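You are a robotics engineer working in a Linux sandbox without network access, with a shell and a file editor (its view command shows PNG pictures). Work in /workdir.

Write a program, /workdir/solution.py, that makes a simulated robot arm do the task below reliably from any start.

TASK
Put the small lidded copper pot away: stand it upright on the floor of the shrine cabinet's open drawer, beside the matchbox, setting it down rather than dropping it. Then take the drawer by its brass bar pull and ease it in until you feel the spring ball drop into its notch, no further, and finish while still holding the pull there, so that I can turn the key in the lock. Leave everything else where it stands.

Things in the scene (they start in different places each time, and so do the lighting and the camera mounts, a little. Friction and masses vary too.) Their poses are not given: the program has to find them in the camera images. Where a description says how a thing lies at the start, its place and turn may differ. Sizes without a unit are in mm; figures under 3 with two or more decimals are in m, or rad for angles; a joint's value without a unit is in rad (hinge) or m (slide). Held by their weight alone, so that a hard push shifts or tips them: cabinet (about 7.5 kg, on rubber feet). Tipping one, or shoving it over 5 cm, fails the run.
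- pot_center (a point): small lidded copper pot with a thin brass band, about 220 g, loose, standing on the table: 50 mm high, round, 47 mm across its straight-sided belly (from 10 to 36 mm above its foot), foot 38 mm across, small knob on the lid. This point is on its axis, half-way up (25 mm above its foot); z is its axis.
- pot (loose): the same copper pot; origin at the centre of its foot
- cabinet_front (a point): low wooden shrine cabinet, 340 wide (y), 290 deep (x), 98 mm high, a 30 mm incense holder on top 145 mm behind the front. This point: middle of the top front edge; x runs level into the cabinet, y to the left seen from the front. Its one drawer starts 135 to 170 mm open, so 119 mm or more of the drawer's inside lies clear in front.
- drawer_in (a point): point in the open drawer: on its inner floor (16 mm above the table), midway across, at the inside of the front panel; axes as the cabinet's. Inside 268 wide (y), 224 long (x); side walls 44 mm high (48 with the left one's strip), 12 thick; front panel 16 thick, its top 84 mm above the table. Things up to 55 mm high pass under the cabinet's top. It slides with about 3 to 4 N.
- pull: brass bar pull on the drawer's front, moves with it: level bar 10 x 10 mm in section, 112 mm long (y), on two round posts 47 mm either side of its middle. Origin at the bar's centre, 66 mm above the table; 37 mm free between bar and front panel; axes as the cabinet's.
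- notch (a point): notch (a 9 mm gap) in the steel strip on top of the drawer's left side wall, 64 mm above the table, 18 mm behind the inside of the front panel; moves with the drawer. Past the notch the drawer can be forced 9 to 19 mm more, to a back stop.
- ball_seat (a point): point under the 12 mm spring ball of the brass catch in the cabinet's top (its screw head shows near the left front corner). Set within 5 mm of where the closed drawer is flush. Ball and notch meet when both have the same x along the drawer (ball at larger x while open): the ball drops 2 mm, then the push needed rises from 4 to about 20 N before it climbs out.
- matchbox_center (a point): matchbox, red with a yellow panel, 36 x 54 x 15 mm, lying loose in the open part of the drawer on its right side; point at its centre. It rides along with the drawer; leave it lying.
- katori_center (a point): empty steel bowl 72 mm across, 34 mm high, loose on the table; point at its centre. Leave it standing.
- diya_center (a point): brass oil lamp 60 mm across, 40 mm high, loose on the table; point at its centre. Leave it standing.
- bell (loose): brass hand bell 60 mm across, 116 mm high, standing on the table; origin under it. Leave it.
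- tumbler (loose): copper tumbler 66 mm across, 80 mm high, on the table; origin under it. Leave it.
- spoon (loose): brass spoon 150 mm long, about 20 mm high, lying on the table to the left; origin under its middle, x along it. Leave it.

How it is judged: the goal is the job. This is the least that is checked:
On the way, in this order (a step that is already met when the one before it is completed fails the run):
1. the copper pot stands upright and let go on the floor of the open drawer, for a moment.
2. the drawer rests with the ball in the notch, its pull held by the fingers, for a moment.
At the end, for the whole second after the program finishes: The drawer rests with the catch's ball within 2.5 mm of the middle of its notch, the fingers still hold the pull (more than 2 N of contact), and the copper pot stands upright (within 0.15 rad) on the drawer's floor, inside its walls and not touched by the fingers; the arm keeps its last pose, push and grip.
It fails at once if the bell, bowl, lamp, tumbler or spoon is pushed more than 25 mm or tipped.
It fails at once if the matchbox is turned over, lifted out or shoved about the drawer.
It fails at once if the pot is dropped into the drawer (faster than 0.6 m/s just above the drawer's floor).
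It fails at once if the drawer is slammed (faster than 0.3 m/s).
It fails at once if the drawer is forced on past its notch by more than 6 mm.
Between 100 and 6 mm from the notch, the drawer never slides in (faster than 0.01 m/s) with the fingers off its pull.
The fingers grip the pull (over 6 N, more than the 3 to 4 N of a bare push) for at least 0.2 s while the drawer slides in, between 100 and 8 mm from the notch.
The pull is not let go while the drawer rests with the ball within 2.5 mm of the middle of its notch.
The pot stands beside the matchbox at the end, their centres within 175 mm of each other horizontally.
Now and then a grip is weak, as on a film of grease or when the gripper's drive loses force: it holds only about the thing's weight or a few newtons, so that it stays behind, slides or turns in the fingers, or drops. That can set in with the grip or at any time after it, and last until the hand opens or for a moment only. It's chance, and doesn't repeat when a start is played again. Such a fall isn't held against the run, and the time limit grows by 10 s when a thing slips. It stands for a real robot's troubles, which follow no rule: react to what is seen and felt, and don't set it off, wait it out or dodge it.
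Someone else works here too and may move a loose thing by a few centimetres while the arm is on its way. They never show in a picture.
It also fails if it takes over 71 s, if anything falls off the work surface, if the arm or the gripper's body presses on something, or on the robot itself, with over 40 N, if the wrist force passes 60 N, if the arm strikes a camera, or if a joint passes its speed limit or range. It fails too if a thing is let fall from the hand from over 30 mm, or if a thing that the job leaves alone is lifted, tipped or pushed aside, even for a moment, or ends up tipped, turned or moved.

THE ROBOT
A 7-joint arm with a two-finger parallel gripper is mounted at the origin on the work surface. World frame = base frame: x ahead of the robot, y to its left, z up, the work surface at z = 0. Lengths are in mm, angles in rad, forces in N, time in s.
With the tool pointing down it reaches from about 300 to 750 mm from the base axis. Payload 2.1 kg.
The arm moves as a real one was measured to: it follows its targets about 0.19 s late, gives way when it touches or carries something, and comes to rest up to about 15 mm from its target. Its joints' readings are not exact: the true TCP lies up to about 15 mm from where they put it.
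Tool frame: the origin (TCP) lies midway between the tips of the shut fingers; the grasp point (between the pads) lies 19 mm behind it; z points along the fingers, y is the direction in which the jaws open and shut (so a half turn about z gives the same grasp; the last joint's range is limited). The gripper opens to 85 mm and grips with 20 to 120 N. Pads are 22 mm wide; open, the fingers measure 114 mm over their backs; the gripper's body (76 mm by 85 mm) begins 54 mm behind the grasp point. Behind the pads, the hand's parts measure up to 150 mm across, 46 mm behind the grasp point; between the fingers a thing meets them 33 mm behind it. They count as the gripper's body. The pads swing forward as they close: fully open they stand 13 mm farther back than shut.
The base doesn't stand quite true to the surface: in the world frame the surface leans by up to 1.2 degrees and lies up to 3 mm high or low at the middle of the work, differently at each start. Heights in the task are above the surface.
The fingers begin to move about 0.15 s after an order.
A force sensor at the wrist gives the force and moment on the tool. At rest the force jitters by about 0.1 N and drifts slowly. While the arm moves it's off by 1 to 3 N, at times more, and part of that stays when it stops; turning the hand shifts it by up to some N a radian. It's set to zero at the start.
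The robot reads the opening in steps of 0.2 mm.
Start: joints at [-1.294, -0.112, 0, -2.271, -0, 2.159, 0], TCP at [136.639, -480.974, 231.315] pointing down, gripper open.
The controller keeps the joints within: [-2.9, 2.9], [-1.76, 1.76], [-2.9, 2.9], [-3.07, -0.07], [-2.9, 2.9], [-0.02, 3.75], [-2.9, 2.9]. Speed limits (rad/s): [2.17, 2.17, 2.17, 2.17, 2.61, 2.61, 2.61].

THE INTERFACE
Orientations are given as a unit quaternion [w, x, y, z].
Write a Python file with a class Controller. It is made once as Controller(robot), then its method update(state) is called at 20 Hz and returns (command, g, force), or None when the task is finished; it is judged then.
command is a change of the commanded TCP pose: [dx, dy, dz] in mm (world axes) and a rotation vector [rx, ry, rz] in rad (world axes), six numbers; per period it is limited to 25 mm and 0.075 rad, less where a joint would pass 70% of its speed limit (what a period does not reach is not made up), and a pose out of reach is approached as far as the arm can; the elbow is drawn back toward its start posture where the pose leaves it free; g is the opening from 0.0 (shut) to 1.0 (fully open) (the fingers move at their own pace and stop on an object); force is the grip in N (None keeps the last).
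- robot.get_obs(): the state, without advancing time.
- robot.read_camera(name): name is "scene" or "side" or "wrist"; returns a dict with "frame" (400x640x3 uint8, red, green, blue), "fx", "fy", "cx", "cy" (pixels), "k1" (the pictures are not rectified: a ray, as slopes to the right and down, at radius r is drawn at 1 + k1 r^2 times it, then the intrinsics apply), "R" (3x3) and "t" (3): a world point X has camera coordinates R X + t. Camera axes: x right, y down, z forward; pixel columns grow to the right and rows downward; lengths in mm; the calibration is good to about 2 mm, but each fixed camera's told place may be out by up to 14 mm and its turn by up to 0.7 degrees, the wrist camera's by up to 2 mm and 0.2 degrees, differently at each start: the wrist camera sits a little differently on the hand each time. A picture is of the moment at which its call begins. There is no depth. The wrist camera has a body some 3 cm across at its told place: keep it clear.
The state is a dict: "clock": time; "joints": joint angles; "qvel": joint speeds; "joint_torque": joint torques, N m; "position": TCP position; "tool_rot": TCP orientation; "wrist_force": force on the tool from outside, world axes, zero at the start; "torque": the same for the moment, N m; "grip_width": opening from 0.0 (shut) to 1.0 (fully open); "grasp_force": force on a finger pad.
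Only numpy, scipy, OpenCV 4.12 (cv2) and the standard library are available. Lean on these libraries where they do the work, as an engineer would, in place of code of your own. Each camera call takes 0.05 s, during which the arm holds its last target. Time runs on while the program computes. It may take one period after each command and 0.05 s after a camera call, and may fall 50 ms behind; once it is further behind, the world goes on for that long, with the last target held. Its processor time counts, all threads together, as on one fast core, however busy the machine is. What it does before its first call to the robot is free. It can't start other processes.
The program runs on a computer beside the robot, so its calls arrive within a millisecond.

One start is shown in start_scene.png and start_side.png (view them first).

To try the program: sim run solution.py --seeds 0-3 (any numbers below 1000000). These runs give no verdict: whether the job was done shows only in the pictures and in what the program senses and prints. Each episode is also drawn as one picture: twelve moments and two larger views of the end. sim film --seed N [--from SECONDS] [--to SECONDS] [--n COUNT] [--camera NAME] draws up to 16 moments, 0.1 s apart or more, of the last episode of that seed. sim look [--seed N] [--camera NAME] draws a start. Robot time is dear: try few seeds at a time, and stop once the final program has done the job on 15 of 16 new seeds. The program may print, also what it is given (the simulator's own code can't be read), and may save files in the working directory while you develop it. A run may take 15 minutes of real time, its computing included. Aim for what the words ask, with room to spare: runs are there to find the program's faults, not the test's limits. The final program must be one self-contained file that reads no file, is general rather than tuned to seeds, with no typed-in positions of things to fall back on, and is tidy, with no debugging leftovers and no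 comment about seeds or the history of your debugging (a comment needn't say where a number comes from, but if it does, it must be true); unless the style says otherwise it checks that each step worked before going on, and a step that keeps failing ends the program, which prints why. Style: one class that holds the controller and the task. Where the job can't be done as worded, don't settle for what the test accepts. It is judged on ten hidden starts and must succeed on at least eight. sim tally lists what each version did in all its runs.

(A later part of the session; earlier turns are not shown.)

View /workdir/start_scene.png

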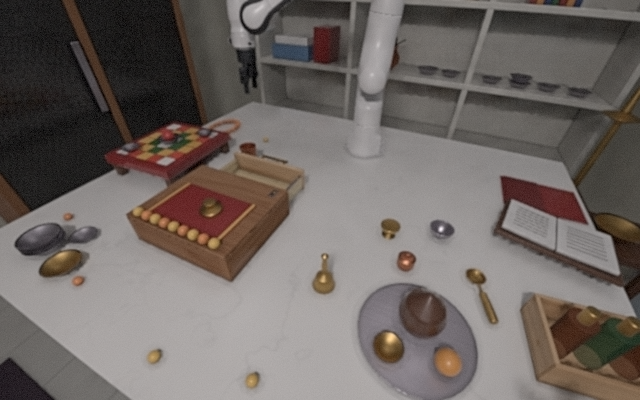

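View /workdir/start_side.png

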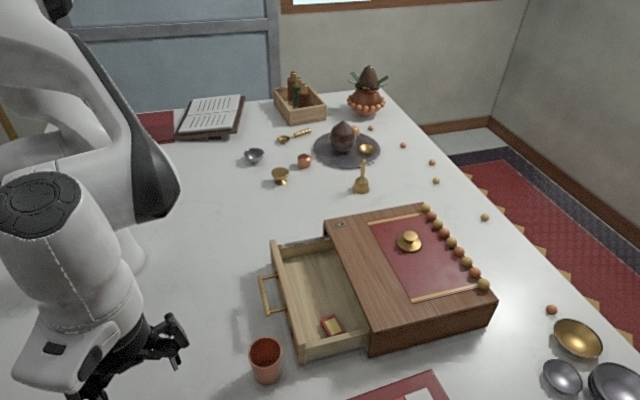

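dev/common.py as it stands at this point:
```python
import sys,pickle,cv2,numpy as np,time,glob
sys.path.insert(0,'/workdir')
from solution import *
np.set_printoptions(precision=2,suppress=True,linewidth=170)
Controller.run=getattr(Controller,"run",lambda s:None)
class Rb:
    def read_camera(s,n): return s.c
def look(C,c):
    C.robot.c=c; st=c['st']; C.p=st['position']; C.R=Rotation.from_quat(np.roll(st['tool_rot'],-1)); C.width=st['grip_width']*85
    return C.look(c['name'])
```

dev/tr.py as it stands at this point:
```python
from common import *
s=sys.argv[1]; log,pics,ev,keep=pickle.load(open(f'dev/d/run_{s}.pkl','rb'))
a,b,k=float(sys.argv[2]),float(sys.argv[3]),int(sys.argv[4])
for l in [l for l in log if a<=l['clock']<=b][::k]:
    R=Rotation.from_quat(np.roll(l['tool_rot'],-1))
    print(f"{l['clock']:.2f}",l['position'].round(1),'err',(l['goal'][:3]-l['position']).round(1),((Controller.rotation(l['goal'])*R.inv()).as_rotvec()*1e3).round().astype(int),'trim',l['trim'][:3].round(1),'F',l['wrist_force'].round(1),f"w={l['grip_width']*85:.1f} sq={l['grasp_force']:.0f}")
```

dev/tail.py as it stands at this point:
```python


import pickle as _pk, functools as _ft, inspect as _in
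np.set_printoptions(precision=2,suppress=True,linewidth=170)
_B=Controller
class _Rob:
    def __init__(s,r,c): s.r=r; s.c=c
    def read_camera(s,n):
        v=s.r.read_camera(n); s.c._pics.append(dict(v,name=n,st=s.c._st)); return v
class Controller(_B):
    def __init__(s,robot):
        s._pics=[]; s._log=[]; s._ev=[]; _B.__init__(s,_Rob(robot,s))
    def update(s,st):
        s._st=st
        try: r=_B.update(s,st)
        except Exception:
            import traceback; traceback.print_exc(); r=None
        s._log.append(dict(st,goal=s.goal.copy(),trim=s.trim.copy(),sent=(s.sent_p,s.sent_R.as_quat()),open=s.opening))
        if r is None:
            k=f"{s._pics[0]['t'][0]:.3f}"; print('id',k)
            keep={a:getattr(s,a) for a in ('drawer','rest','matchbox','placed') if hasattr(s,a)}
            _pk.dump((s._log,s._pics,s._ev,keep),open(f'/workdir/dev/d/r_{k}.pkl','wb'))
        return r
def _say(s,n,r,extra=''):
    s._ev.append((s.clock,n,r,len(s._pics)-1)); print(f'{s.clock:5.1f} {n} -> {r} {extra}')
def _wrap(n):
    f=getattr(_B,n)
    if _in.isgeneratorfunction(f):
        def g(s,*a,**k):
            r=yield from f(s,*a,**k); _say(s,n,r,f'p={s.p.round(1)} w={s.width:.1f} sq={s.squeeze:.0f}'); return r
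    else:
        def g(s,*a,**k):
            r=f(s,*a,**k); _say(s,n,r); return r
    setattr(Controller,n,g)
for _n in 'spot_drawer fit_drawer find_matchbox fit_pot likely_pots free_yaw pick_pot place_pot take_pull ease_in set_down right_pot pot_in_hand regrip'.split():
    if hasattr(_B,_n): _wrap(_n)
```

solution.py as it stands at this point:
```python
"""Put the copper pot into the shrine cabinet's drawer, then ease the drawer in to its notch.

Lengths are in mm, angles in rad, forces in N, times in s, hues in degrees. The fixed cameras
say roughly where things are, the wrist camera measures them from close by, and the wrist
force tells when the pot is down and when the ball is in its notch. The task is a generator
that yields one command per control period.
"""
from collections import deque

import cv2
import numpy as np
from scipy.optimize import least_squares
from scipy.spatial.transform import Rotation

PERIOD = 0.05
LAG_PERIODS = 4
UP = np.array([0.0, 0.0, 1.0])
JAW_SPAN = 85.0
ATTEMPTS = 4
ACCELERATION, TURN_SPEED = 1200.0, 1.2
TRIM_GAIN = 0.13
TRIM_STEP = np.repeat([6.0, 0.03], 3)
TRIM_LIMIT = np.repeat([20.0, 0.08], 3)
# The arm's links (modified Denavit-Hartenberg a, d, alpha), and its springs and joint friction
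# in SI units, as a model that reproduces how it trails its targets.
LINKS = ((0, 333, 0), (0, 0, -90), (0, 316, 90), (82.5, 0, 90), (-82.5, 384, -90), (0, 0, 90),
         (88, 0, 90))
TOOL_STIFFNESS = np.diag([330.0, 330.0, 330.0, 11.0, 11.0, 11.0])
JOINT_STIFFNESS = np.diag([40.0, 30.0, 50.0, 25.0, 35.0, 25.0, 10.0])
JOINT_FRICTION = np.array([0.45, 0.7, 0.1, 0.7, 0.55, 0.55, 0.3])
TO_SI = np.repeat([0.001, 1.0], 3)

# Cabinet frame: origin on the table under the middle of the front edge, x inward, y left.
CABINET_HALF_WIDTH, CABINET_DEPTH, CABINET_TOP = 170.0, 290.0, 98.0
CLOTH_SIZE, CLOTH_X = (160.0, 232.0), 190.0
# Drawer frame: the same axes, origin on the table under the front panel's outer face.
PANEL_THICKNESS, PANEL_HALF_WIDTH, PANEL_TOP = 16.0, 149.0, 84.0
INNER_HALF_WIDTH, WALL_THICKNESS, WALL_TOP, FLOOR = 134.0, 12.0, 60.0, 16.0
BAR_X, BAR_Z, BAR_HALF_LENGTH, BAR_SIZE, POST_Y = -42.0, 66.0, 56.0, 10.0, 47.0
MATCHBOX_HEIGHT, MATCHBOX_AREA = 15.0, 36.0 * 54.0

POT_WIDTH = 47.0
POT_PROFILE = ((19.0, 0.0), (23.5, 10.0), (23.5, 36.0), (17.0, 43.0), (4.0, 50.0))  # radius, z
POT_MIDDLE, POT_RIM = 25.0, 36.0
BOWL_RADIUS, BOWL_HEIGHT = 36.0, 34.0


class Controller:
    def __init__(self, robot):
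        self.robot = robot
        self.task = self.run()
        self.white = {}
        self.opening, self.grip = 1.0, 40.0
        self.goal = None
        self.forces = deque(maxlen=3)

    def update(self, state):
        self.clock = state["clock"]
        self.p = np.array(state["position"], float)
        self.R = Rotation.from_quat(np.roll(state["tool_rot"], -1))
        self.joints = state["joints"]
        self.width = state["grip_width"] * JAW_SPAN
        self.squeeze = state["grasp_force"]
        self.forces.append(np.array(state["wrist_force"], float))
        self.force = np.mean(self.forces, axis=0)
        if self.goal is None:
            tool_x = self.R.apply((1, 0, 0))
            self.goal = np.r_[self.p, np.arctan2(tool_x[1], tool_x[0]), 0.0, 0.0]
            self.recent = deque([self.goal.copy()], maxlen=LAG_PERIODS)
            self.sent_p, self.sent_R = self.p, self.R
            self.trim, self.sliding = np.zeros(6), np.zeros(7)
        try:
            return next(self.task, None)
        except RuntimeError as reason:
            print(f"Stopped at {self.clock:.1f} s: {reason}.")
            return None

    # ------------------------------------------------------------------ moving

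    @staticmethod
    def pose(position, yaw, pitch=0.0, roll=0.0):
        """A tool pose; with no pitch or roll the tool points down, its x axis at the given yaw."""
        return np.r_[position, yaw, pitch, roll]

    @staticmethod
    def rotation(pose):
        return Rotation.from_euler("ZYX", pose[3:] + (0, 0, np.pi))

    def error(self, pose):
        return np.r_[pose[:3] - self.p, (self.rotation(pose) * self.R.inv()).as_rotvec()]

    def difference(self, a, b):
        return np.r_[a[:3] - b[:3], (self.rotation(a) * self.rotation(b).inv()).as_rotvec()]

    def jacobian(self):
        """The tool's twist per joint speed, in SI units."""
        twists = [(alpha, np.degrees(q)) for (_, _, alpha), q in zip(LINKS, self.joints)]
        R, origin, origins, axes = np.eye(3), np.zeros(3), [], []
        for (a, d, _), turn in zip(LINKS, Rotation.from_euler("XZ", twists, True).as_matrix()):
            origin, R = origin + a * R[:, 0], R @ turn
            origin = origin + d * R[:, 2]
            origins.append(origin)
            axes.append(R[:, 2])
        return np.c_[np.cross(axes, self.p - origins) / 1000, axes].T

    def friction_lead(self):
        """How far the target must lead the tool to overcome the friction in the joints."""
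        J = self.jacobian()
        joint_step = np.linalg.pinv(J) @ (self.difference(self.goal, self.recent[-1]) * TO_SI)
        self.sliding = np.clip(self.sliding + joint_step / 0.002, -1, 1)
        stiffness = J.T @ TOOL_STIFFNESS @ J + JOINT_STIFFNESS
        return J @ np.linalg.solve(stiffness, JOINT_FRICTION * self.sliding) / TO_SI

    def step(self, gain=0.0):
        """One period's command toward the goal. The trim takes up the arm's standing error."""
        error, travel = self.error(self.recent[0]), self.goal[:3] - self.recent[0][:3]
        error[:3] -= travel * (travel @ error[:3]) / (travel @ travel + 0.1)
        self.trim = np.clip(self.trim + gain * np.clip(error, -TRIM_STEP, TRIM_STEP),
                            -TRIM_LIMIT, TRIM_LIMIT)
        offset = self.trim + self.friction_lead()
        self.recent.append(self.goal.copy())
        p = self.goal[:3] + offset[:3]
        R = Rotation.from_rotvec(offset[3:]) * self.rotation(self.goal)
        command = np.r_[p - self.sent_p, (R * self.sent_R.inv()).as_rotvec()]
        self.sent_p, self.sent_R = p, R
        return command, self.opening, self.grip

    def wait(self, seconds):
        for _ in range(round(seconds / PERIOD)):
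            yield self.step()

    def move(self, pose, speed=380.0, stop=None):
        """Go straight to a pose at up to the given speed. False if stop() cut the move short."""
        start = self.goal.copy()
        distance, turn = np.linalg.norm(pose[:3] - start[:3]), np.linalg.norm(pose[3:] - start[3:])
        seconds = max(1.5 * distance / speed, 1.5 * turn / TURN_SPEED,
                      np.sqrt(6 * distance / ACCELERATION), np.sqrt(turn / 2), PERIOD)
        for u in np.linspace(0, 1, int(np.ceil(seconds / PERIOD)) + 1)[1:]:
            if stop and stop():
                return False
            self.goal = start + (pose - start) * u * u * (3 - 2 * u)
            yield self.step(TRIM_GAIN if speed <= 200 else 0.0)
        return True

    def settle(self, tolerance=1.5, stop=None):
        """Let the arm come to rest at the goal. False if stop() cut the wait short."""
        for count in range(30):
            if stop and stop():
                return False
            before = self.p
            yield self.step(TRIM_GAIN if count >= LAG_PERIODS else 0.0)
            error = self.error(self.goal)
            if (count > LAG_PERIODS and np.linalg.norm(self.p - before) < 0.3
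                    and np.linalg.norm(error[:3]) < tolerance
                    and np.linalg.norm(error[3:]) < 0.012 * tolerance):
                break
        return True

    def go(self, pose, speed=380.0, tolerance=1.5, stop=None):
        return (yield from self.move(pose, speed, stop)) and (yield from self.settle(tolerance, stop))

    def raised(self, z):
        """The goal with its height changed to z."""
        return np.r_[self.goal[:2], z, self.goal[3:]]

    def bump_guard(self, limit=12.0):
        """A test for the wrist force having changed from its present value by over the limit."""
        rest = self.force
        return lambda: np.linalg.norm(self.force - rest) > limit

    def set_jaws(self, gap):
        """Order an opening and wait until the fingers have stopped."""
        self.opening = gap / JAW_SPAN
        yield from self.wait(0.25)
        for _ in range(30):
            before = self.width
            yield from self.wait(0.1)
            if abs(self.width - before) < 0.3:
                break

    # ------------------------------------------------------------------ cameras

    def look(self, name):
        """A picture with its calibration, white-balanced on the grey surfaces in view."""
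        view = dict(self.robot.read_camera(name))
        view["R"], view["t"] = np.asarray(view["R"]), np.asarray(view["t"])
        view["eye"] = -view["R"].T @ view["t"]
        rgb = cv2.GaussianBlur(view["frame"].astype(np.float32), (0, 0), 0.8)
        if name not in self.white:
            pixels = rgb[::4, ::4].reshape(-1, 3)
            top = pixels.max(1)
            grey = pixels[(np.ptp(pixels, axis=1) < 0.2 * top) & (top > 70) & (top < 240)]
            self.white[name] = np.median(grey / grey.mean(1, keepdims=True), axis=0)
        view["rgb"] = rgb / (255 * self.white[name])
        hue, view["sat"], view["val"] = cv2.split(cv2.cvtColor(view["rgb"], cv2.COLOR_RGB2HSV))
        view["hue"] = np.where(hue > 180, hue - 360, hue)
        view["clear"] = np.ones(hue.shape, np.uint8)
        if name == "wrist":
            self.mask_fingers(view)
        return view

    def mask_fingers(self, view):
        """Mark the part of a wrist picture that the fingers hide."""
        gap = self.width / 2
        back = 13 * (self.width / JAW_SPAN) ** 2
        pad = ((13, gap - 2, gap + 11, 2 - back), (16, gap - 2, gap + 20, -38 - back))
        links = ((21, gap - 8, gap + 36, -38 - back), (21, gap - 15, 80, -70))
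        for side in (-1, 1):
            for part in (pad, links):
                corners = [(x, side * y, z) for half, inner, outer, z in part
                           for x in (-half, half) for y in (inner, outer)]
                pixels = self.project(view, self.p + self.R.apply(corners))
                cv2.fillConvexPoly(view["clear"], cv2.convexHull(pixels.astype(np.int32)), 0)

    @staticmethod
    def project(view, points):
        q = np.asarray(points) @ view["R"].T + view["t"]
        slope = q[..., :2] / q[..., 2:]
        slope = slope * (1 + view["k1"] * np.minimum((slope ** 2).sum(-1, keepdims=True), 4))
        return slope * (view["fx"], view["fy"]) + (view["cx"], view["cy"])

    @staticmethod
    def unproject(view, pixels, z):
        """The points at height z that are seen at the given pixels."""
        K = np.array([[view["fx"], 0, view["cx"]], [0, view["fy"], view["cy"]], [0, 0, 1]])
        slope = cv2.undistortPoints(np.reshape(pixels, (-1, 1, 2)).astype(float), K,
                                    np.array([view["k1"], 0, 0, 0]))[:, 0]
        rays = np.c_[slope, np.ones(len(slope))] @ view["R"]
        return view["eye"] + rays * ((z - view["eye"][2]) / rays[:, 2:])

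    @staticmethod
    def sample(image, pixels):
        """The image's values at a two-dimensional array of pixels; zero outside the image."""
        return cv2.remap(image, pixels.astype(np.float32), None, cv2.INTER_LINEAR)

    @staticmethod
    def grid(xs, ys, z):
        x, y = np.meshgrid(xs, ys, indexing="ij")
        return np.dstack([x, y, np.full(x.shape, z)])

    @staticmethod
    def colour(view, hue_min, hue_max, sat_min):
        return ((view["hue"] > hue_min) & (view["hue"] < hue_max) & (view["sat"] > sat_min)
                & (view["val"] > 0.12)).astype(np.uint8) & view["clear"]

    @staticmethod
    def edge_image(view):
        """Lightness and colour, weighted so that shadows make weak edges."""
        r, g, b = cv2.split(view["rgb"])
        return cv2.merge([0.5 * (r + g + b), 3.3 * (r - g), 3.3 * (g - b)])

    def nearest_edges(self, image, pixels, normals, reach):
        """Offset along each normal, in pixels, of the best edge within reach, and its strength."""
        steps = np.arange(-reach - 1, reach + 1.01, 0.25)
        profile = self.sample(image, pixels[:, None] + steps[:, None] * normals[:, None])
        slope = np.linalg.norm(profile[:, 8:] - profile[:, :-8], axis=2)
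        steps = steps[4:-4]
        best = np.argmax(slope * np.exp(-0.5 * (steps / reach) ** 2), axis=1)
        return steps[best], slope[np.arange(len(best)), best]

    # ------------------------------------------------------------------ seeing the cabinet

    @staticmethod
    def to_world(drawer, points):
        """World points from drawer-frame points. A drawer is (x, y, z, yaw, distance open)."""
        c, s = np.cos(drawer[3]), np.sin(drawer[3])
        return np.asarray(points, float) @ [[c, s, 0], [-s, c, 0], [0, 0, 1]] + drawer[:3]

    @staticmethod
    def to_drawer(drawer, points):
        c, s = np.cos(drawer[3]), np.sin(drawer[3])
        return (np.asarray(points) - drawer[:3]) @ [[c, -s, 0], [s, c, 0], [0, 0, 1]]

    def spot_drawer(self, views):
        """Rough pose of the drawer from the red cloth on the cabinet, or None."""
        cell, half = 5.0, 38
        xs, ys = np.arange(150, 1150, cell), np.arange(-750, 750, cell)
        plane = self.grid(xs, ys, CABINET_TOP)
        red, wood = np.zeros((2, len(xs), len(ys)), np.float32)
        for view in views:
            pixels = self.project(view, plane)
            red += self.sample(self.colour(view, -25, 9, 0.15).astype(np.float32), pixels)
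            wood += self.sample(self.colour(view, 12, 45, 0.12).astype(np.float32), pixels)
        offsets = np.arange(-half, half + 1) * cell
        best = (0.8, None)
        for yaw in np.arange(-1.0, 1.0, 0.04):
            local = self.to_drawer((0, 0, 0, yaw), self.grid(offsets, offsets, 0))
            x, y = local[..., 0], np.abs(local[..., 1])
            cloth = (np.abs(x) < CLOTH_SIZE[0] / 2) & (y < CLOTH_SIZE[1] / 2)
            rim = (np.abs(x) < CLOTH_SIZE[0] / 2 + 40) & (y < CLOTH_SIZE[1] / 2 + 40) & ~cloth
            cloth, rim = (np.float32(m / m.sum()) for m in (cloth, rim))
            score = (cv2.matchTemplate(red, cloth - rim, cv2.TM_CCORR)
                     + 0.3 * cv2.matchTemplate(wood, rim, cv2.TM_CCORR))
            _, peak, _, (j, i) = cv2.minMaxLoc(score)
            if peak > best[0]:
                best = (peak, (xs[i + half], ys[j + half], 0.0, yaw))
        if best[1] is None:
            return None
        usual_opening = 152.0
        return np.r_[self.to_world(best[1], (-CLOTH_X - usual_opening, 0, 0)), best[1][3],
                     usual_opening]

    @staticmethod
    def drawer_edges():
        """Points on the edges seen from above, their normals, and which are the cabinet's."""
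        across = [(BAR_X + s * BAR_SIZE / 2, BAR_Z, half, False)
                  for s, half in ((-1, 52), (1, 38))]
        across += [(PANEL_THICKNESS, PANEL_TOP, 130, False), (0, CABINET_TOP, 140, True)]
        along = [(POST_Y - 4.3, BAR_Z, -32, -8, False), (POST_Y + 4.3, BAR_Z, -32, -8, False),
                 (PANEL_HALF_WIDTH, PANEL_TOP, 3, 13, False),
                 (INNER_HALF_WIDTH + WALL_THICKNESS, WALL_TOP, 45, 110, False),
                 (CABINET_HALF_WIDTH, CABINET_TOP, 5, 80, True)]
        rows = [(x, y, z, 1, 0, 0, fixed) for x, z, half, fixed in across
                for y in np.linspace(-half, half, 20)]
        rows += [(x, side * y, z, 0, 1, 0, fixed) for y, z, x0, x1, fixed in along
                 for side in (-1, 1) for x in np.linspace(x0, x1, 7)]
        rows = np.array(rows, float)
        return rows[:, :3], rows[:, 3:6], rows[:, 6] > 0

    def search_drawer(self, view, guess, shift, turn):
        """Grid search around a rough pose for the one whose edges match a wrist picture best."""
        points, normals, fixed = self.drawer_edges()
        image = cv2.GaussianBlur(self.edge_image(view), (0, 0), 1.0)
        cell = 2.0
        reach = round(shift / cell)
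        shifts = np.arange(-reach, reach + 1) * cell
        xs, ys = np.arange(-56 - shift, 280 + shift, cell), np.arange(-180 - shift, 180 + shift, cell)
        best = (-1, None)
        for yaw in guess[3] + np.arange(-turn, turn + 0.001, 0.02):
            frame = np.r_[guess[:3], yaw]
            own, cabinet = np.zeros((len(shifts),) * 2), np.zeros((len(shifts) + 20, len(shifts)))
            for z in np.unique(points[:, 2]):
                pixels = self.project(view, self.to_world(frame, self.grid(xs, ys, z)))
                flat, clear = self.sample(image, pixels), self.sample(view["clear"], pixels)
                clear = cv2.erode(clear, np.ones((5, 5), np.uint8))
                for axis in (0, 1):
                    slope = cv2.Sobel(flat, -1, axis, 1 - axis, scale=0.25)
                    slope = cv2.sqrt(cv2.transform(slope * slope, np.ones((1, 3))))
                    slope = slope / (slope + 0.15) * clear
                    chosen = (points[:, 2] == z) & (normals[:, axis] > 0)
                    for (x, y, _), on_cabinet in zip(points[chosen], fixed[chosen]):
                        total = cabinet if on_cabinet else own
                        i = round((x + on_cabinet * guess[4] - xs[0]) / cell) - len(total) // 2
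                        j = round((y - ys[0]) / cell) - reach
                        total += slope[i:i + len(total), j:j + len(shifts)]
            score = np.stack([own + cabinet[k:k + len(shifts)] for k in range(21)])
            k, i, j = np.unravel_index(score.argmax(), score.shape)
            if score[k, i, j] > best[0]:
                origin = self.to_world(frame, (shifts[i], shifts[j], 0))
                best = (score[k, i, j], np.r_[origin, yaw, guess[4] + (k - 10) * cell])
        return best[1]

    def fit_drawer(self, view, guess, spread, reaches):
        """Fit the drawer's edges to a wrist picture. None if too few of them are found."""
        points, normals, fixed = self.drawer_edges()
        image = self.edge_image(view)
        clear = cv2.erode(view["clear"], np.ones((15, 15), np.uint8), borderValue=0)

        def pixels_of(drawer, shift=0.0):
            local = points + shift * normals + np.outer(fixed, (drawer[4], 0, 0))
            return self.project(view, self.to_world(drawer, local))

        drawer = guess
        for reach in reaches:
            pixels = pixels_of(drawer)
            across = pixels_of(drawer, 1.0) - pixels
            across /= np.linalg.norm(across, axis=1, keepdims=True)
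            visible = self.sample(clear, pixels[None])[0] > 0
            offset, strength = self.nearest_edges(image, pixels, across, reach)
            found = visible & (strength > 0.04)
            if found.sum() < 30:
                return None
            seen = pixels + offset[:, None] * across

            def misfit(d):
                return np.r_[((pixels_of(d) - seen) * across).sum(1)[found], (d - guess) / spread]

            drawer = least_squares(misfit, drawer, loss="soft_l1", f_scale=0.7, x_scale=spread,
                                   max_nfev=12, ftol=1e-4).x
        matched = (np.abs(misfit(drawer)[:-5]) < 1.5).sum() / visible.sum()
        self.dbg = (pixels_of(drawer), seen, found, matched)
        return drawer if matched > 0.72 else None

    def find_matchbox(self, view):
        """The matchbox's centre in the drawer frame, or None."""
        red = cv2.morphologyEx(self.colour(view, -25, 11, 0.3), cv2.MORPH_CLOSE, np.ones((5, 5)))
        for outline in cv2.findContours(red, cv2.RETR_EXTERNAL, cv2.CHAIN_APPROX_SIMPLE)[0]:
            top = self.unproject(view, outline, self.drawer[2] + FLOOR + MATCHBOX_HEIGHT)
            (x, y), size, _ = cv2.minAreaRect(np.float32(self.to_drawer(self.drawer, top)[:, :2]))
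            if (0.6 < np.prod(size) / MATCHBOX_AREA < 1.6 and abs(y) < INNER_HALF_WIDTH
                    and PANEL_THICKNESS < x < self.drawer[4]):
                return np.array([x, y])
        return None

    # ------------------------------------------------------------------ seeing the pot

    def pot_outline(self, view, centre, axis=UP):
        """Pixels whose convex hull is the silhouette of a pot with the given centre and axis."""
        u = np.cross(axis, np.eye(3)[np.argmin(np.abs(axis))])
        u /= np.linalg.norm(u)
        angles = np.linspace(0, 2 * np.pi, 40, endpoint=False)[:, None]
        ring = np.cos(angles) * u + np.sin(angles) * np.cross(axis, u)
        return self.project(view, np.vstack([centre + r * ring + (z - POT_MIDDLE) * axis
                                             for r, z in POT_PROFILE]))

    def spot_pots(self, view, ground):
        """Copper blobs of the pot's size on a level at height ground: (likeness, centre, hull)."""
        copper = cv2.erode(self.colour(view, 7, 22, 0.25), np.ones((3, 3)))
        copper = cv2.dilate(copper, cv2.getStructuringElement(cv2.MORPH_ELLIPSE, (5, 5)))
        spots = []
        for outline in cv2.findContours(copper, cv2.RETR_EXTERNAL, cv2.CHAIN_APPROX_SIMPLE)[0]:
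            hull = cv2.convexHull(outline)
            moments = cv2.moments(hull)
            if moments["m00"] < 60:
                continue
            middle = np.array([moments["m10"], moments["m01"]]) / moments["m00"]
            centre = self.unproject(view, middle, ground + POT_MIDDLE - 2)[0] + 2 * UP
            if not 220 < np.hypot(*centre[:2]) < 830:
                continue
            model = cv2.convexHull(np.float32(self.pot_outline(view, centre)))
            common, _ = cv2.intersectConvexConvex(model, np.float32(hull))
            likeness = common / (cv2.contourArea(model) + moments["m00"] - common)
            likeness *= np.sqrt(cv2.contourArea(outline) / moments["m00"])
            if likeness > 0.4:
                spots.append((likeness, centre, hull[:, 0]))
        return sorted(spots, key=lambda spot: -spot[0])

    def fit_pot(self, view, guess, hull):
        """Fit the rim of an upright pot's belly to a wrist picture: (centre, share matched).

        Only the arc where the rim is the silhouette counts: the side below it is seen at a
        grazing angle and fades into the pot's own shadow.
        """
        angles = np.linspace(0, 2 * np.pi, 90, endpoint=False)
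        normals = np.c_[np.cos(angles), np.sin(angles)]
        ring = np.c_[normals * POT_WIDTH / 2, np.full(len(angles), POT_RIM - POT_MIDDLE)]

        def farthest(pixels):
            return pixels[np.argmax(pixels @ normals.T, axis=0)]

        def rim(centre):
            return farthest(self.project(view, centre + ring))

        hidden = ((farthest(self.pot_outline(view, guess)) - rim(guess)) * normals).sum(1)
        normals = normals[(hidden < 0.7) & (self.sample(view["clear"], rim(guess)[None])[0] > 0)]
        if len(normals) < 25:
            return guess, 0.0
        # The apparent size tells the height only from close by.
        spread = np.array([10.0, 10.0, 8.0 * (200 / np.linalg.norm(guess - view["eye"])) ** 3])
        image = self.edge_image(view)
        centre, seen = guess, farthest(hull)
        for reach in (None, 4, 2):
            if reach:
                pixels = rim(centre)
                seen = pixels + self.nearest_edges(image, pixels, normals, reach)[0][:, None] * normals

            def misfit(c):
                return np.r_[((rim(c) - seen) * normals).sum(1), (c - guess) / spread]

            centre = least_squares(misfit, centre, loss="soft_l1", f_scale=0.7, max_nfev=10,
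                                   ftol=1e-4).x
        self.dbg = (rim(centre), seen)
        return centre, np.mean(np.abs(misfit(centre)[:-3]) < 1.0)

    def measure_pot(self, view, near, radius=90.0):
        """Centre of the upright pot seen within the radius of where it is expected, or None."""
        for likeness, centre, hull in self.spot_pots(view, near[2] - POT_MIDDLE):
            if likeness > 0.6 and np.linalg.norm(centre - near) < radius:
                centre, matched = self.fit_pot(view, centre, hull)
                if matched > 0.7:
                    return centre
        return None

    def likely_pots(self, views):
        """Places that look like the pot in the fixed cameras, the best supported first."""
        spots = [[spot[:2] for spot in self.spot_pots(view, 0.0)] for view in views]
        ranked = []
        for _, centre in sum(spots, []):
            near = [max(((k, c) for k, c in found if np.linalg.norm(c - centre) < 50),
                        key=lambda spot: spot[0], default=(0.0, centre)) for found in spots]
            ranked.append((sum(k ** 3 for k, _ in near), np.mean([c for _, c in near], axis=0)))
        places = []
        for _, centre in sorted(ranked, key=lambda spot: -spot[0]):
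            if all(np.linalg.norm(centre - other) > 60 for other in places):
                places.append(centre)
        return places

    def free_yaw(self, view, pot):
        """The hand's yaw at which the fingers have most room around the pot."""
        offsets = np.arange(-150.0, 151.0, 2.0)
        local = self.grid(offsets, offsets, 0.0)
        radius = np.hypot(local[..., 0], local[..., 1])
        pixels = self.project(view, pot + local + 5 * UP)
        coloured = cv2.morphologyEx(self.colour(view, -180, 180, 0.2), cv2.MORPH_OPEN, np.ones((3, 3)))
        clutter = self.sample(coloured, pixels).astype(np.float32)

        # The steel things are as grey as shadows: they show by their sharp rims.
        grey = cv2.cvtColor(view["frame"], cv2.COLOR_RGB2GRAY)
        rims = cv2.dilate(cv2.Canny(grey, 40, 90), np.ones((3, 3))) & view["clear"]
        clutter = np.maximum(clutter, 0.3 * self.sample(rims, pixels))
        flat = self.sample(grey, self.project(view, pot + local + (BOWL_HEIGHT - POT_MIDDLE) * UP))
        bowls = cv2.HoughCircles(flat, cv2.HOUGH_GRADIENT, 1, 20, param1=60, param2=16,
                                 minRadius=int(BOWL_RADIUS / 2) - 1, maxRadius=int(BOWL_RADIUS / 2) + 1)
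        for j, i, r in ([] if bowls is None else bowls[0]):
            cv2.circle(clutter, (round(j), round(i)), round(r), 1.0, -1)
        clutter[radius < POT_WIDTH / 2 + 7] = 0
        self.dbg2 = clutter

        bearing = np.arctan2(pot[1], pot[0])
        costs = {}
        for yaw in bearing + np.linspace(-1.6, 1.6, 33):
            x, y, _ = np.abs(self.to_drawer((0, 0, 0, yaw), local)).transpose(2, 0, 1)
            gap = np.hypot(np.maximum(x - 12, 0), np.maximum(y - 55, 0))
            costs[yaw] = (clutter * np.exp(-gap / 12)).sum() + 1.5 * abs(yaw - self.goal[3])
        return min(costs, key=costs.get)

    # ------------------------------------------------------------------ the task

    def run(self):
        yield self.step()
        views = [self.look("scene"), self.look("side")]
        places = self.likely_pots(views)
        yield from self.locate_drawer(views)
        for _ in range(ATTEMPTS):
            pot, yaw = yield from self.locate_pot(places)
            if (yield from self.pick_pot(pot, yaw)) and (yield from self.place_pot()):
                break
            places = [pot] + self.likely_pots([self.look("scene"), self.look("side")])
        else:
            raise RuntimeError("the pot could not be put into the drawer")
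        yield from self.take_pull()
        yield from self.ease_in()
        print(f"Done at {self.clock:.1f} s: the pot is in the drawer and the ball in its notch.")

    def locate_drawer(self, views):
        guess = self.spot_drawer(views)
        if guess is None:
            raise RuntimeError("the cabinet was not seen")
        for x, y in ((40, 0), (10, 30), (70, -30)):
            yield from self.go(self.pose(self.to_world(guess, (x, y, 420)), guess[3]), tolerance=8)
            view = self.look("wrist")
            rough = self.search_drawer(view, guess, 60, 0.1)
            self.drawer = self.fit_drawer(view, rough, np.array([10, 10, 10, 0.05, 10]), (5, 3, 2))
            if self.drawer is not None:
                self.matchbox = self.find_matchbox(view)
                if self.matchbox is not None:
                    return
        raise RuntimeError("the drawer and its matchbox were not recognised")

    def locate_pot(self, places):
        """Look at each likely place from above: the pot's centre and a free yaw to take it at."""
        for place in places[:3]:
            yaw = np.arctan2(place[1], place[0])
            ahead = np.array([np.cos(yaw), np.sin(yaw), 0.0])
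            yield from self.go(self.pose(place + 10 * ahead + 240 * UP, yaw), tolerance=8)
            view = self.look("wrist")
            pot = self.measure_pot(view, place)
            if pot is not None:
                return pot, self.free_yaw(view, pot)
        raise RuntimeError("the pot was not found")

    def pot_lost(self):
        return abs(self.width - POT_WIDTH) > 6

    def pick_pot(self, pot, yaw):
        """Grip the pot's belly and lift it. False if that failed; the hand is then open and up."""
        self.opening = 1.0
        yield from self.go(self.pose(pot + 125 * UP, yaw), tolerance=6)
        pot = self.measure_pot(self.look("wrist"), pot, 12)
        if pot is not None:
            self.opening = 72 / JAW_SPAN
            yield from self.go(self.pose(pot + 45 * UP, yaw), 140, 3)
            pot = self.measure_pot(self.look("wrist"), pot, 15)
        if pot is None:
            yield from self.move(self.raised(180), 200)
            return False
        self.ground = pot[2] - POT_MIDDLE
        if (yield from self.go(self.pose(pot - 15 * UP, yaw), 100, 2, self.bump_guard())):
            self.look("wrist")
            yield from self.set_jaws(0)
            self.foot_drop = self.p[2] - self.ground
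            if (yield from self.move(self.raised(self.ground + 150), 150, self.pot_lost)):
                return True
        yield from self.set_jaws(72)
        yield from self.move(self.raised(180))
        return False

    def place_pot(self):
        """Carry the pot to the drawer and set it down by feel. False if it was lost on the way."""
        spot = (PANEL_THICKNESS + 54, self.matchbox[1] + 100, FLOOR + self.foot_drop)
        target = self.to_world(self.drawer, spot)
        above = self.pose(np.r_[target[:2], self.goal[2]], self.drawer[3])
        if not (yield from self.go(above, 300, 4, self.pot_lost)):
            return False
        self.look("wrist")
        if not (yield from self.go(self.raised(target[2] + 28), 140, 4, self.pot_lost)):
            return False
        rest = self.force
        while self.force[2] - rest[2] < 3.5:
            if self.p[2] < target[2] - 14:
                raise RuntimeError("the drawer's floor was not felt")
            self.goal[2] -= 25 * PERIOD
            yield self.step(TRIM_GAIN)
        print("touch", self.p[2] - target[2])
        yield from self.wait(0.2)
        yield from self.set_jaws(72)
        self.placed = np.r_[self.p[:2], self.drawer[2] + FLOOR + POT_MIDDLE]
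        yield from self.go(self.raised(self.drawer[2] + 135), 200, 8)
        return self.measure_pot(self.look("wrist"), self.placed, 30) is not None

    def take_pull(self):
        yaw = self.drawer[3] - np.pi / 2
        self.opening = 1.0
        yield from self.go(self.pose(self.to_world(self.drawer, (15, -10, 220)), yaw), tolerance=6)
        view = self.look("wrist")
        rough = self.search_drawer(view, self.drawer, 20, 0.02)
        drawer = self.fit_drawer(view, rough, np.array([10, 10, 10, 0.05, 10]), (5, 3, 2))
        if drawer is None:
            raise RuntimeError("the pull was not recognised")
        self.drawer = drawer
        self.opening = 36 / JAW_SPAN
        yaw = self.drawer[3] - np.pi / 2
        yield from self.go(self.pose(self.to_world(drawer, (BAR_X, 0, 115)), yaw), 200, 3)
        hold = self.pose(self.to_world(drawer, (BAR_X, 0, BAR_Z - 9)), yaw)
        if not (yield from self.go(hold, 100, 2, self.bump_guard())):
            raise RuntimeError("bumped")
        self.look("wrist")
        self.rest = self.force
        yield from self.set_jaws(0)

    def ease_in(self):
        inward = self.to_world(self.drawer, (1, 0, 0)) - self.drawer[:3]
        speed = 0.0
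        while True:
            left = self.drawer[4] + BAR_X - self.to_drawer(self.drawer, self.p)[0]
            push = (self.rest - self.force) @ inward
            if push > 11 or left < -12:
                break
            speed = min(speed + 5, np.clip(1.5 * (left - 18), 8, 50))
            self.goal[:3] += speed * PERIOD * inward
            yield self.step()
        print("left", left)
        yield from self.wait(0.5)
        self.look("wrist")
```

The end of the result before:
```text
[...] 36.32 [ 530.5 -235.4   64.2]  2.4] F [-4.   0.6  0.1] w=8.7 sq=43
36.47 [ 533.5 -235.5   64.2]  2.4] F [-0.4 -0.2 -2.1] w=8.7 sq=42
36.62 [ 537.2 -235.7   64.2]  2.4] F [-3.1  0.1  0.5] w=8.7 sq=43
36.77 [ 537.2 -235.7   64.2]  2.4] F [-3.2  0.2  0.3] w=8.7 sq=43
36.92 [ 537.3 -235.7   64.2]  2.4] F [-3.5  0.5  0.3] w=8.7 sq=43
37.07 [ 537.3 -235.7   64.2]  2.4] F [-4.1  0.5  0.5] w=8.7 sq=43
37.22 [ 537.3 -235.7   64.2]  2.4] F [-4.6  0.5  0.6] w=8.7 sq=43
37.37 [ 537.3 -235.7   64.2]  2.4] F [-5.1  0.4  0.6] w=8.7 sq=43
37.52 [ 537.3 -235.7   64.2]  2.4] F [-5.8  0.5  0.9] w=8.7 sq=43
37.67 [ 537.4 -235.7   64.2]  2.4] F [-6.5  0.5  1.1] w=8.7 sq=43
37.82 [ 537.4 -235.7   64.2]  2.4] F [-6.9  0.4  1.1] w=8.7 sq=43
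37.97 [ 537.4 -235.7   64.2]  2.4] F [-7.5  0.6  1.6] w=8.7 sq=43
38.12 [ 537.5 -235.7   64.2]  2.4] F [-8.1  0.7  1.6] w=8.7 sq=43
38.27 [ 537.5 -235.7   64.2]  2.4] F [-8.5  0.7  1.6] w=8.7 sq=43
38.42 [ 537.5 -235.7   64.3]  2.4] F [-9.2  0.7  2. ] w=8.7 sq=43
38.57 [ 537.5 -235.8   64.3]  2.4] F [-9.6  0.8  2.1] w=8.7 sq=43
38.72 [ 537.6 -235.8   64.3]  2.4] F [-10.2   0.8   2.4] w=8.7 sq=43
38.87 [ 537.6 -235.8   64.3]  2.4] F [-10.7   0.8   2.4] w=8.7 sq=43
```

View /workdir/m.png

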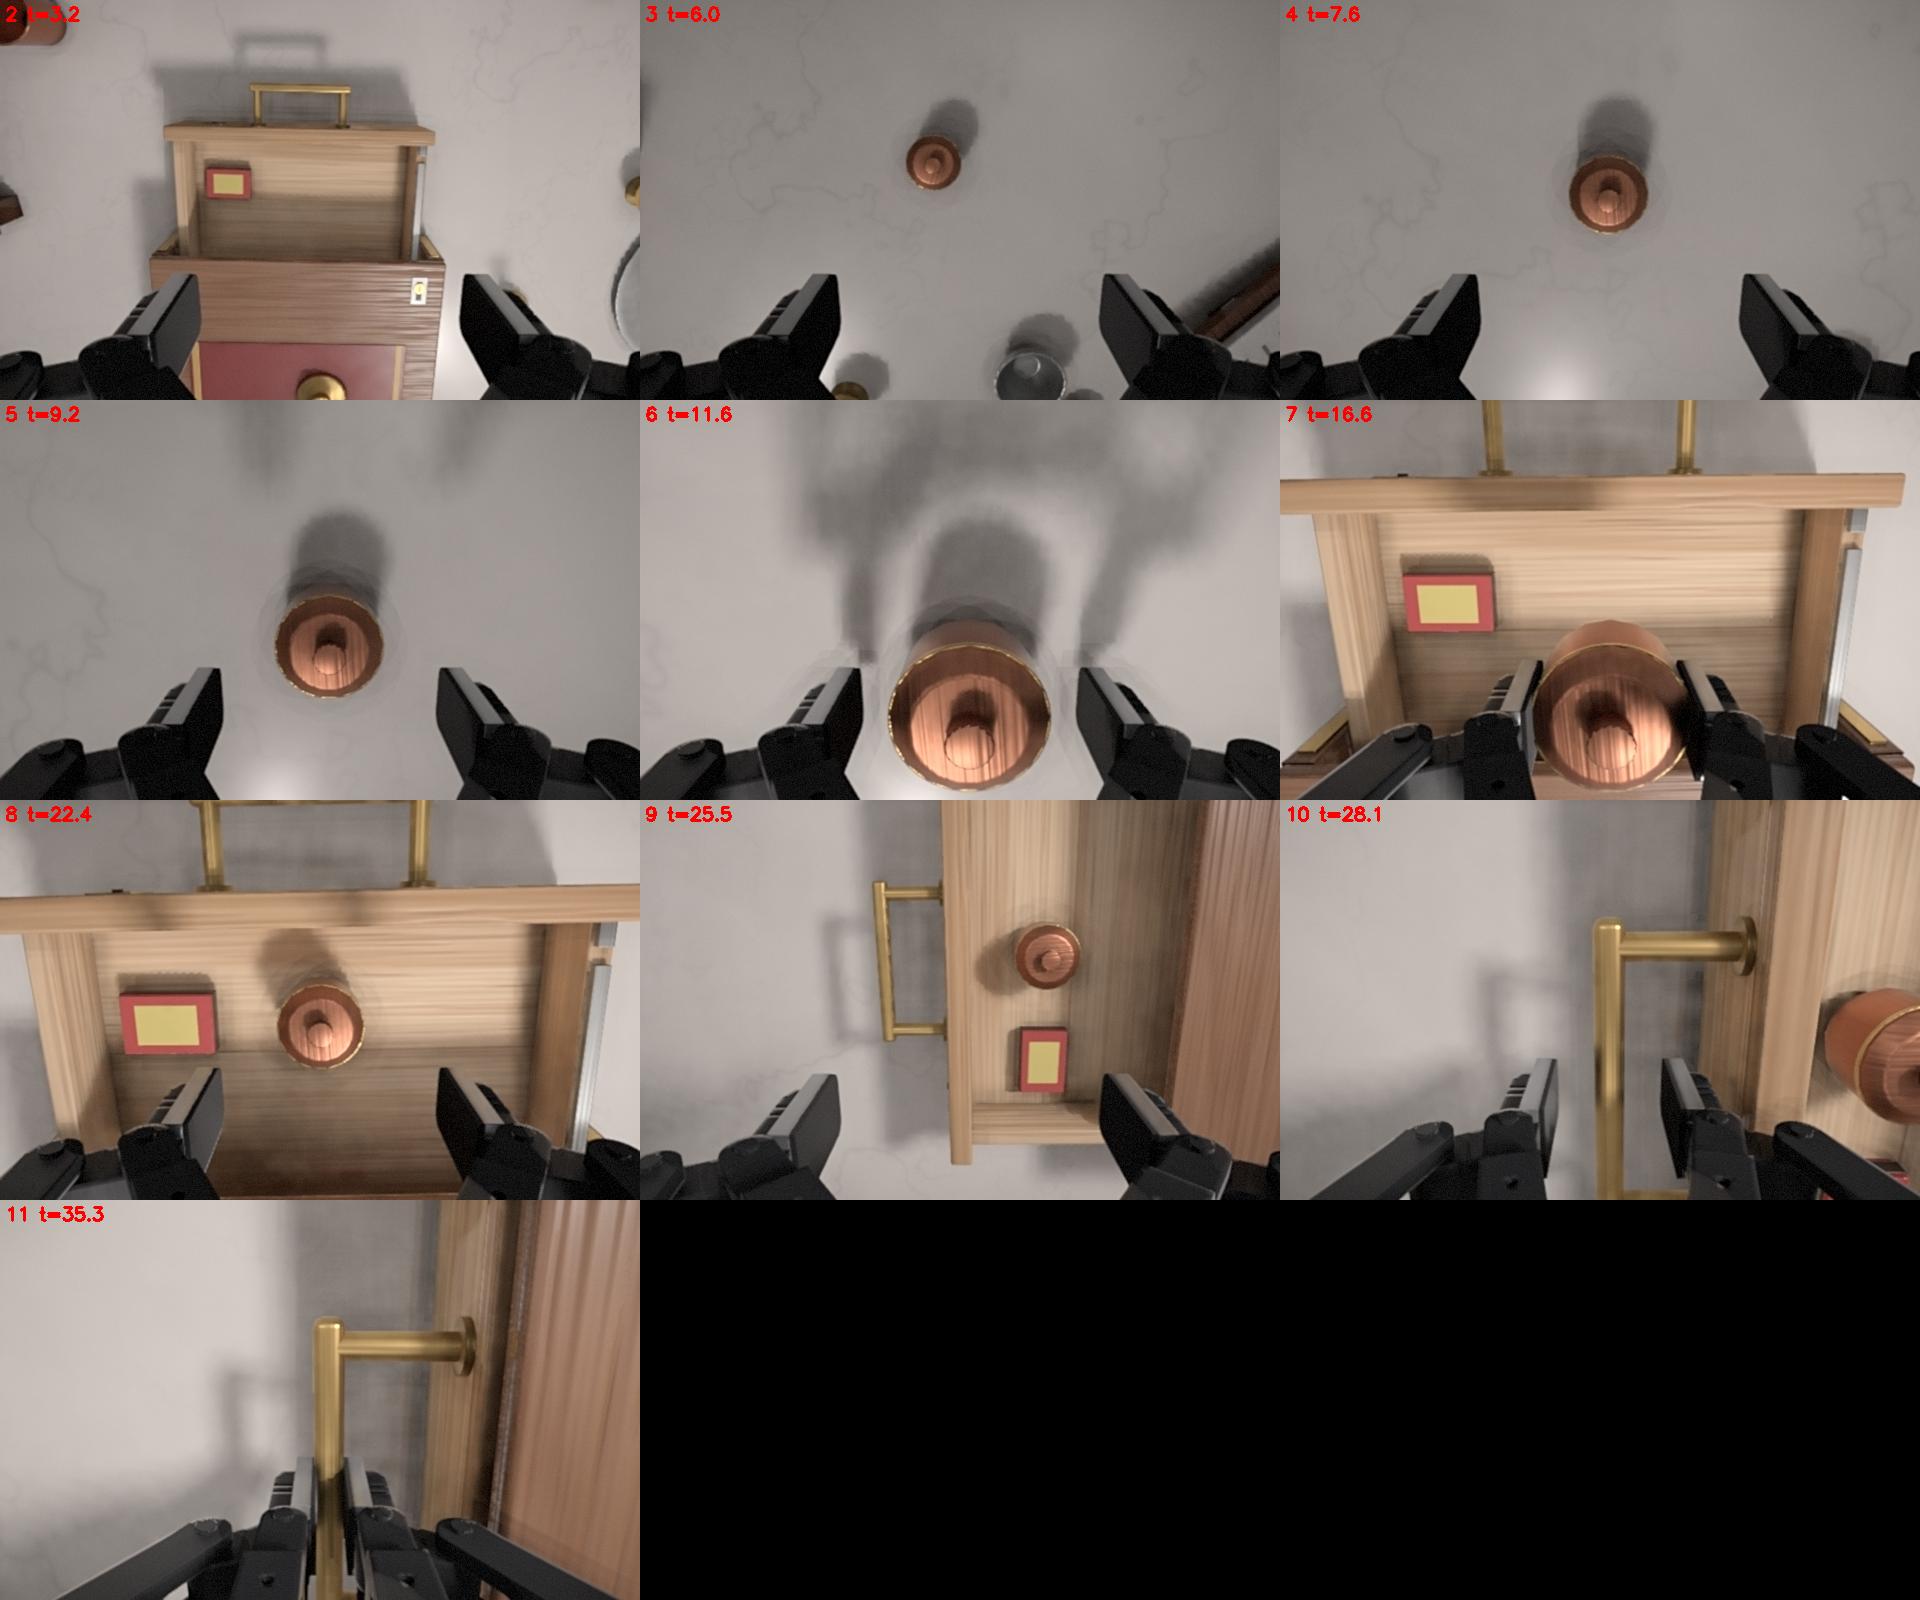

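```bash
cd /workdir; python3 - <<'E'
s=open('solution.py').read()
def between(a,b,new):
    global s
    i=s.index(a); j=s.index(b,i) if b else len(s); s=s[:i]+new+s[j:]
s=s.replace("def bump_guard(self, limit=12.0)","def bump_guard(self, limit=8.0)")
s=s.replace("np.linalg.norm(self.p - before) < 0.3","np.linalg.norm(self.p - before) < 0.5")
s=s.replace('''BOWL_RADIUS, BOWL_HEIGHT = 36.0, 34.0
''','''BOWL_RADIUS, BOWL_HEIGHT = 36.0, 34.0

POT_GAP, PULL_GAP = 72.0, 36.0  # openings of the jaws on the way in and out
CARRY_HEIGHT = 150.0
FIRM_GRIP = 15.0
NOTCH_WINDOW = 15.0  # how far from flush, as measured, the notch can lie
''')
s=s.replace('''    def set_jaws(''','''    def halt(self):
        """Stop where the tool is, not at the goal that it was trailing."""
        yield from self.go(np.r_[self.p, self.goal[3:]], tolerance=10)

    def set_jaws(''')
between('    def run(self)',None,'''    def run(self):
        yield self.step()
        views = [self.look("scene"), self.look("side")]
        places = self.likely_pots(views)
        yield from self.locate_drawer(views)
        yield from self.put_pot_away(places)
        yield from self.take_pull()
        yield from self.ease_in()
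        print(f"Done at {self.clock:.1f} s: the pot is in the drawer and the ball in its notch.")

    def locate_drawer(self, views):
        guess = self.spot_drawer(views)
        if guess is None:
            raise RuntimeError("the cabinet was not seen")
        for x, y in ((40, 0), (10, 30), (70, -30)):
            yield from self.go(self.pose(self.to_world(guess, (x, y, 420)), guess[3]), tolerance=15)
            view = self.look("wrist")
            self.drawer = self.fit_drawer(view, self.search_drawer(view, guess, 60, 0.1))
            if self.drawer is not None:
                self.matchbox = self.find_matchbox(view)
                if self.matchbox is not None:
                    return
        raise RuntimeError("the drawer and its matchbox were not recognised")

    def in_drawer(self, point):
        x, y, _ = self.to_drawer(self.drawer, point)
        return PANEL_THICKNESS < x < self.drawer[4] and abs(y) < INNER_HALF_WIDTH

    def resting_at(self, point):
        """Where the pot's centre would be if it stood on whatever is under the point."""
        x, y, _ = self.to_drawer(self.drawer, point)
        on_cabinet = 0 < x - self.drawer[4] < CABINET_DEPTH and abs(y) < CABINET_HALF_WIDTH
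        level = CABINET_TOP if on_cabinet else FLOOR if self.in_drawer(point) else 0.0
        return np.r_[point[:2], self.drawer[2] + level + POT_MIDDLE]

    def put_away(self, pot):
        """Whether an upright pot is in the drawer, next to the matchbox but not on it."""
        return (self.in_drawer(pot)
                and 45 < np.linalg.norm(self.to_drawer(self.drawer, pot)[:2] - self.matchbox) < 150)

    def put_pot_away(self, places):
        for _ in range(ATTEMPTS):
            pot, yaw = yield from self.locate_pot(places)
            if self.put_away(pot):
                return
            if (yield from self.pick_pot(pot, yaw)) and (yield from self.place_pot()):
                return
            places = [self.p] + self.likely_pots([self.look("scene"), self.look("side")])
        raise RuntimeError("the pot could not be put into the drawer")

    def locate_pot(self, places):
        """Look at each likely place from above: the pot's centre and a free yaw to take it at."""
        for place in map(self.resting_at, places[:4]):
            yaw = np.arctan2(place[1], place[0])
            ahead = np.array([np.cos(yaw), np.sin(yaw), 0.0])
            yield from self.go(self.pose(place + 10 * ahead + 240 * UP, yaw), tolerance=15)
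            view = self.look("wrist")
            pot = self.measure_pot(view, place, 110)
            if pot is not None:
                return pot, self.free_yaw(view, pot)
        raise RuntimeError("the pot was not found")

    def pick_pot(self, pot, yaw):
        """Grip the pot's belly and lift it. False if that failed; the hand is then open and up."""
        clear_height = max(self.drawer[2] + CARRY_HEIGHT, pot[2] + 75)
        if (yield from self.reach_around_pot(pot, yaw)):
            yield from self.set_jaws(0)
            held = self.width

            def slipping():
                return abs(self.width - held) > 2 or self.squeeze < FIRM_GRIP

            if abs(held - POT_WIDTH) < 5 and not slipping():
                if (yield from self.move(self.raised(clear_height), 150, slipping)):
                    return True
                yield from self.halt()
                yield from self.lower_pot(self.ground + self.foot_drop)
            yield from self.set_jaws(POT_GAP)
        yield from self.move(self.raised(clear_height), 200)
        return False

    def reach_around_pot(self, pot, yaw):
        """Come down around the pot, looking again on the way. False if it is not where it was."""
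        self.opening = 1.0
        for height, speed, tolerance in ((125, 380, 8), (45, 140, 4)):
            yield from self.go(self.pose(pot + height * UP, yaw), speed, tolerance)
            pot = self.measure_pot(self.look("wrist"), pot, 14)
            if pot is None:
                return False
            self.opening = POT_GAP / JAW_SPAN
        if not (yield from self.go(self.pose(pot - 15 * UP, yaw), 100, 2, self.bump_guard())):
            return False
        self.ground = pot[2] - POT_MIDDLE
        self.foot_drop = self.p[2] - self.ground
        return any(np.linalg.norm(centre - pot) < 10
                   for _, centre, _ in self.spot_pots(self.look("wrist"), self.ground))

    def hand_empty(self):
        return self.width < 5

    def lower_pot(self, expected_z):
        """Lower the hand until the pot's weight is felt to go over to what is below it."""
        rest = self.force[2]
        while not self.hand_empty():
            if self.force[2] - rest > 3:
                yield from self.wait(0.25)
                if self.force[2] - rest > 2.5:
                    return
            if self.p[2] < expected_z - 18:
                raise RuntimeError("nothing was felt under the pot")
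            self.goal[2] -= np.clip(1.5 * (self.p[2] - expected_z - 6), 18, 45) * PERIOD
            yield self.step(TRIM_GAIN)

    def place_pot(self):
        """Carry the pot to the drawer, set it down by feel and see that it stands there."""
        for _ in range(2):
            matchbox = self.matchbox
            x = np.clip(matchbox[0], PANEL_THICKNESS + 48, self.drawer[4] - 65)
            target = self.to_world(self.drawer, (x, matchbox[1] + 100, FLOOR + self.foot_drop))
            above = self.pose(np.r_[target[:2], self.goal[2]], self.drawer[3])
            if not (yield from self.go(above, 300, 7, self.hand_empty)):
                self.opening = 1.0
                yield from self.halt()
                return False
            seen = self.find_matchbox(self.look("wrist"))
            if seen is None or not 8 < np.linalg.norm(seen - matchbox) < 70:
                break
            self.matchbox = seen
        yield from self.go(self.raised(target[2] + 45), 140, 7, self.hand_empty)
        yield from self.lower_pot(target[2])
        yield from self.set_jaws(POT_GAP)
        yield from self.go(self.raised(self.drawer[2] + 135), 200, 15)
        pot = self.measure_pot(self.look("wrist"), self.resting_at(target), 60)
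        return pot is not None and self.put_away(pot)

    def locate_pull(self):
        """Measure the drawer again, with the hand turned as it will hold the pull."""
        self.opening = 1.0
        for x, y, z in ((15, -10, 220), (0, 0, 260), (30, -25, 300)):
            above = self.pose(self.to_world(self.drawer, (x, y, z)), self.drawer[3] - np.pi / 2)
            yield from self.go(above, tolerance=15)
            view = self.look("wrist")
            drawer = self.fit_drawer(view, self.search_drawer(view, self.drawer, 20, 0.02))
            if drawer is not None:
                self.drawer = drawer
                return
        raise RuntimeError("the pull was not recognised")

    def take_pull(self):
        """Grip the bar from above, one finger in front of it and one behind."""
        for _ in range(ATTEMPTS):
            yield from self.locate_pull()
            self.opening = PULL_GAP / JAW_SPAN
            hold = self.pose(self.to_world(self.drawer, (BAR_X, 0, BAR_Z - 9)),
                             self.drawer[3] - np.pi / 2)
            yield from self.go(hold + self.pose(58 * UP, 0), 200, 4)
            if (yield from self.go(hold, 100, 2, self.bump_guard())):
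                if (yield from self.grip_pull()):
                    return
            yield from self.move(self.raised(hold[2] + 80), 200)
        raise RuntimeError("the pull could not be gripped")

    def pull_held(self):
        return abs(self.width - BAR_SIZE) < 4 and self.squeeze > FIRM_GRIP

    def grip_pull(self):
        """Close on the bar, afresh if the grip is weak. False, with open jaws, if that fails."""
        for _ in range(2):
            self.unloaded = self.force
            yield from self.set_jaws(0)
            if self.pull_held():
                return True
            yield from self.set_jaws(PULL_GAP)
        return False

    def to_flush(self):
        """How far the drawer, held by its pull, has yet to go until its front is flush."""
        return self.drawer[4] + BAR_X - self.to_drawer(self.drawer, self.p)[0]

    def ease_in(self):
        """Slide the drawer in, slowly at the end, and stop with the ball seated in the notch.

        The dropping ball draws the drawer in, so the push dips and the drawer jumps ahead.
        After that the drawer stands still while the push grows.
        """
        inward = self.to_world(self.drawer, (1, 0, 0)) - self.drawer[:3]
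        pushes, places = deque(maxlen=16), deque(maxlen=8)
        speed, regrips, sliding_push, dropped = 0.0, 0, None, False
        while True:
            left, push = self.to_flush(), (self.unloaded - self.force) @ inward
            places.append(left)
            if left > NOTCH_WINDOW + 5 and not self.pull_held():
                regrips += 1
                yield from self.halt()
                yield from self.set_jaws(BAR_SIZE + 12)
                if regrips > ATTEMPTS or not (yield from self.grip_pull()):
                    raise RuntimeError("the grip on the pull keeps failing")
                speed = 0.0
                continue
            if left > NOTCH_WINDOW + 3:
                pushes.append(push)
                sliding_push = np.median(pushes)
            else:
                dropped |= push < sliding_push - 2 or places[-4] - left > 3.5
                if dropped and push > sliding_push + 2.5 and np.ptp(places) < 0.5:
                    break
            if push > 13:
                raise RuntimeError(f"the drawer sticks {left:.0f} mm from flush, with no drop felt")
            if left < -NOTCH_WINDOW:
                raise RuntimeError("the notch was not felt")
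            speed = min(speed + 5, np.clip(1.5 * (left - NOTCH_WINDOW - 10), 8, 50))
            self.goal[:3] += speed * PERIOD * inward
            yield self.step()
        yield from self.wait(0.6)
        print("left", left, push, sliding_push)
        self.look("wrist")
        if abs(self.to_flush() - left) > 1 or abs(self.width - BAR_SIZE) > 4:
            raise RuntimeError("the drawer did not stay held at its notch")
''')
s=s.replace("def fit_drawer(self, view, guess, spread, reaches):","def fit_drawer(self, view, guess):").replace('''        drawer = guess
        for reach in reaches:''','''        drawer, spread = guess, np.array([10, 10, 10, 0.05, 10])
        for reach in (5, 3, 2):''')
s=s.replace("def measure_pot(self, view, near, radius=90.0)","def measure_pot(self, view, near, radius)")
open('solution.py','w').write(s)
E
sed -i 's/set_down right_pot pot_in_hand regrip/lower_pot halt reach_around_pot grip_pull stand_pot_up/; s/.rest.,/"unloaded",/' dev/tail.py
cat > dev/t7.py <<'E'
from common import *
for s in (4,5,6,7):
    log,pics,ev,keep=pickle.load(open(f'dev/d/run_{s}.pkl','rb'))
    C=Controller(Rb()); V=[look(C,c) for c in pics]; p=[e[2][0] for e in ev if e[1]=='fit_pot'][2]
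    print(s,p,[(round(a,2),b-p) for a,b,c in C.spot_pots(V[6],p[2]-25)])
    C.drawer=[e[2] for e in ev if e[1]=='fit_drawer'][0]; print(keep['matchbox'],C.find_matchbox(V[7]))
E
python3 dev/t7.py
```

```text
4 [690.2  170.13  30.93] [(np.float64(0.79), array([5.61, 0.38, 0.  ]))]
[ 97.41 -97.53] [ 97.83 -90.76]
5 [472.82 231.03  25.31] [(np.float64(0.81), array([-2.  ,  8.57, -0.  ]))]
[ 76.51 -97.81] [ 76.27 -90.18]
6 [565.41 278.28  35.26] [(np.float64(0.78), array([5.43, 3.57, 0.  ]))]
[104.16 -95.17] [105.98 -87.99]
7 [358.78 231.61  28.11] [(np.float64(0.8), array([6.14, 2.56, 0.  ]))]
[ 77.26 -90.07] [ 77.37 -83.04]
```

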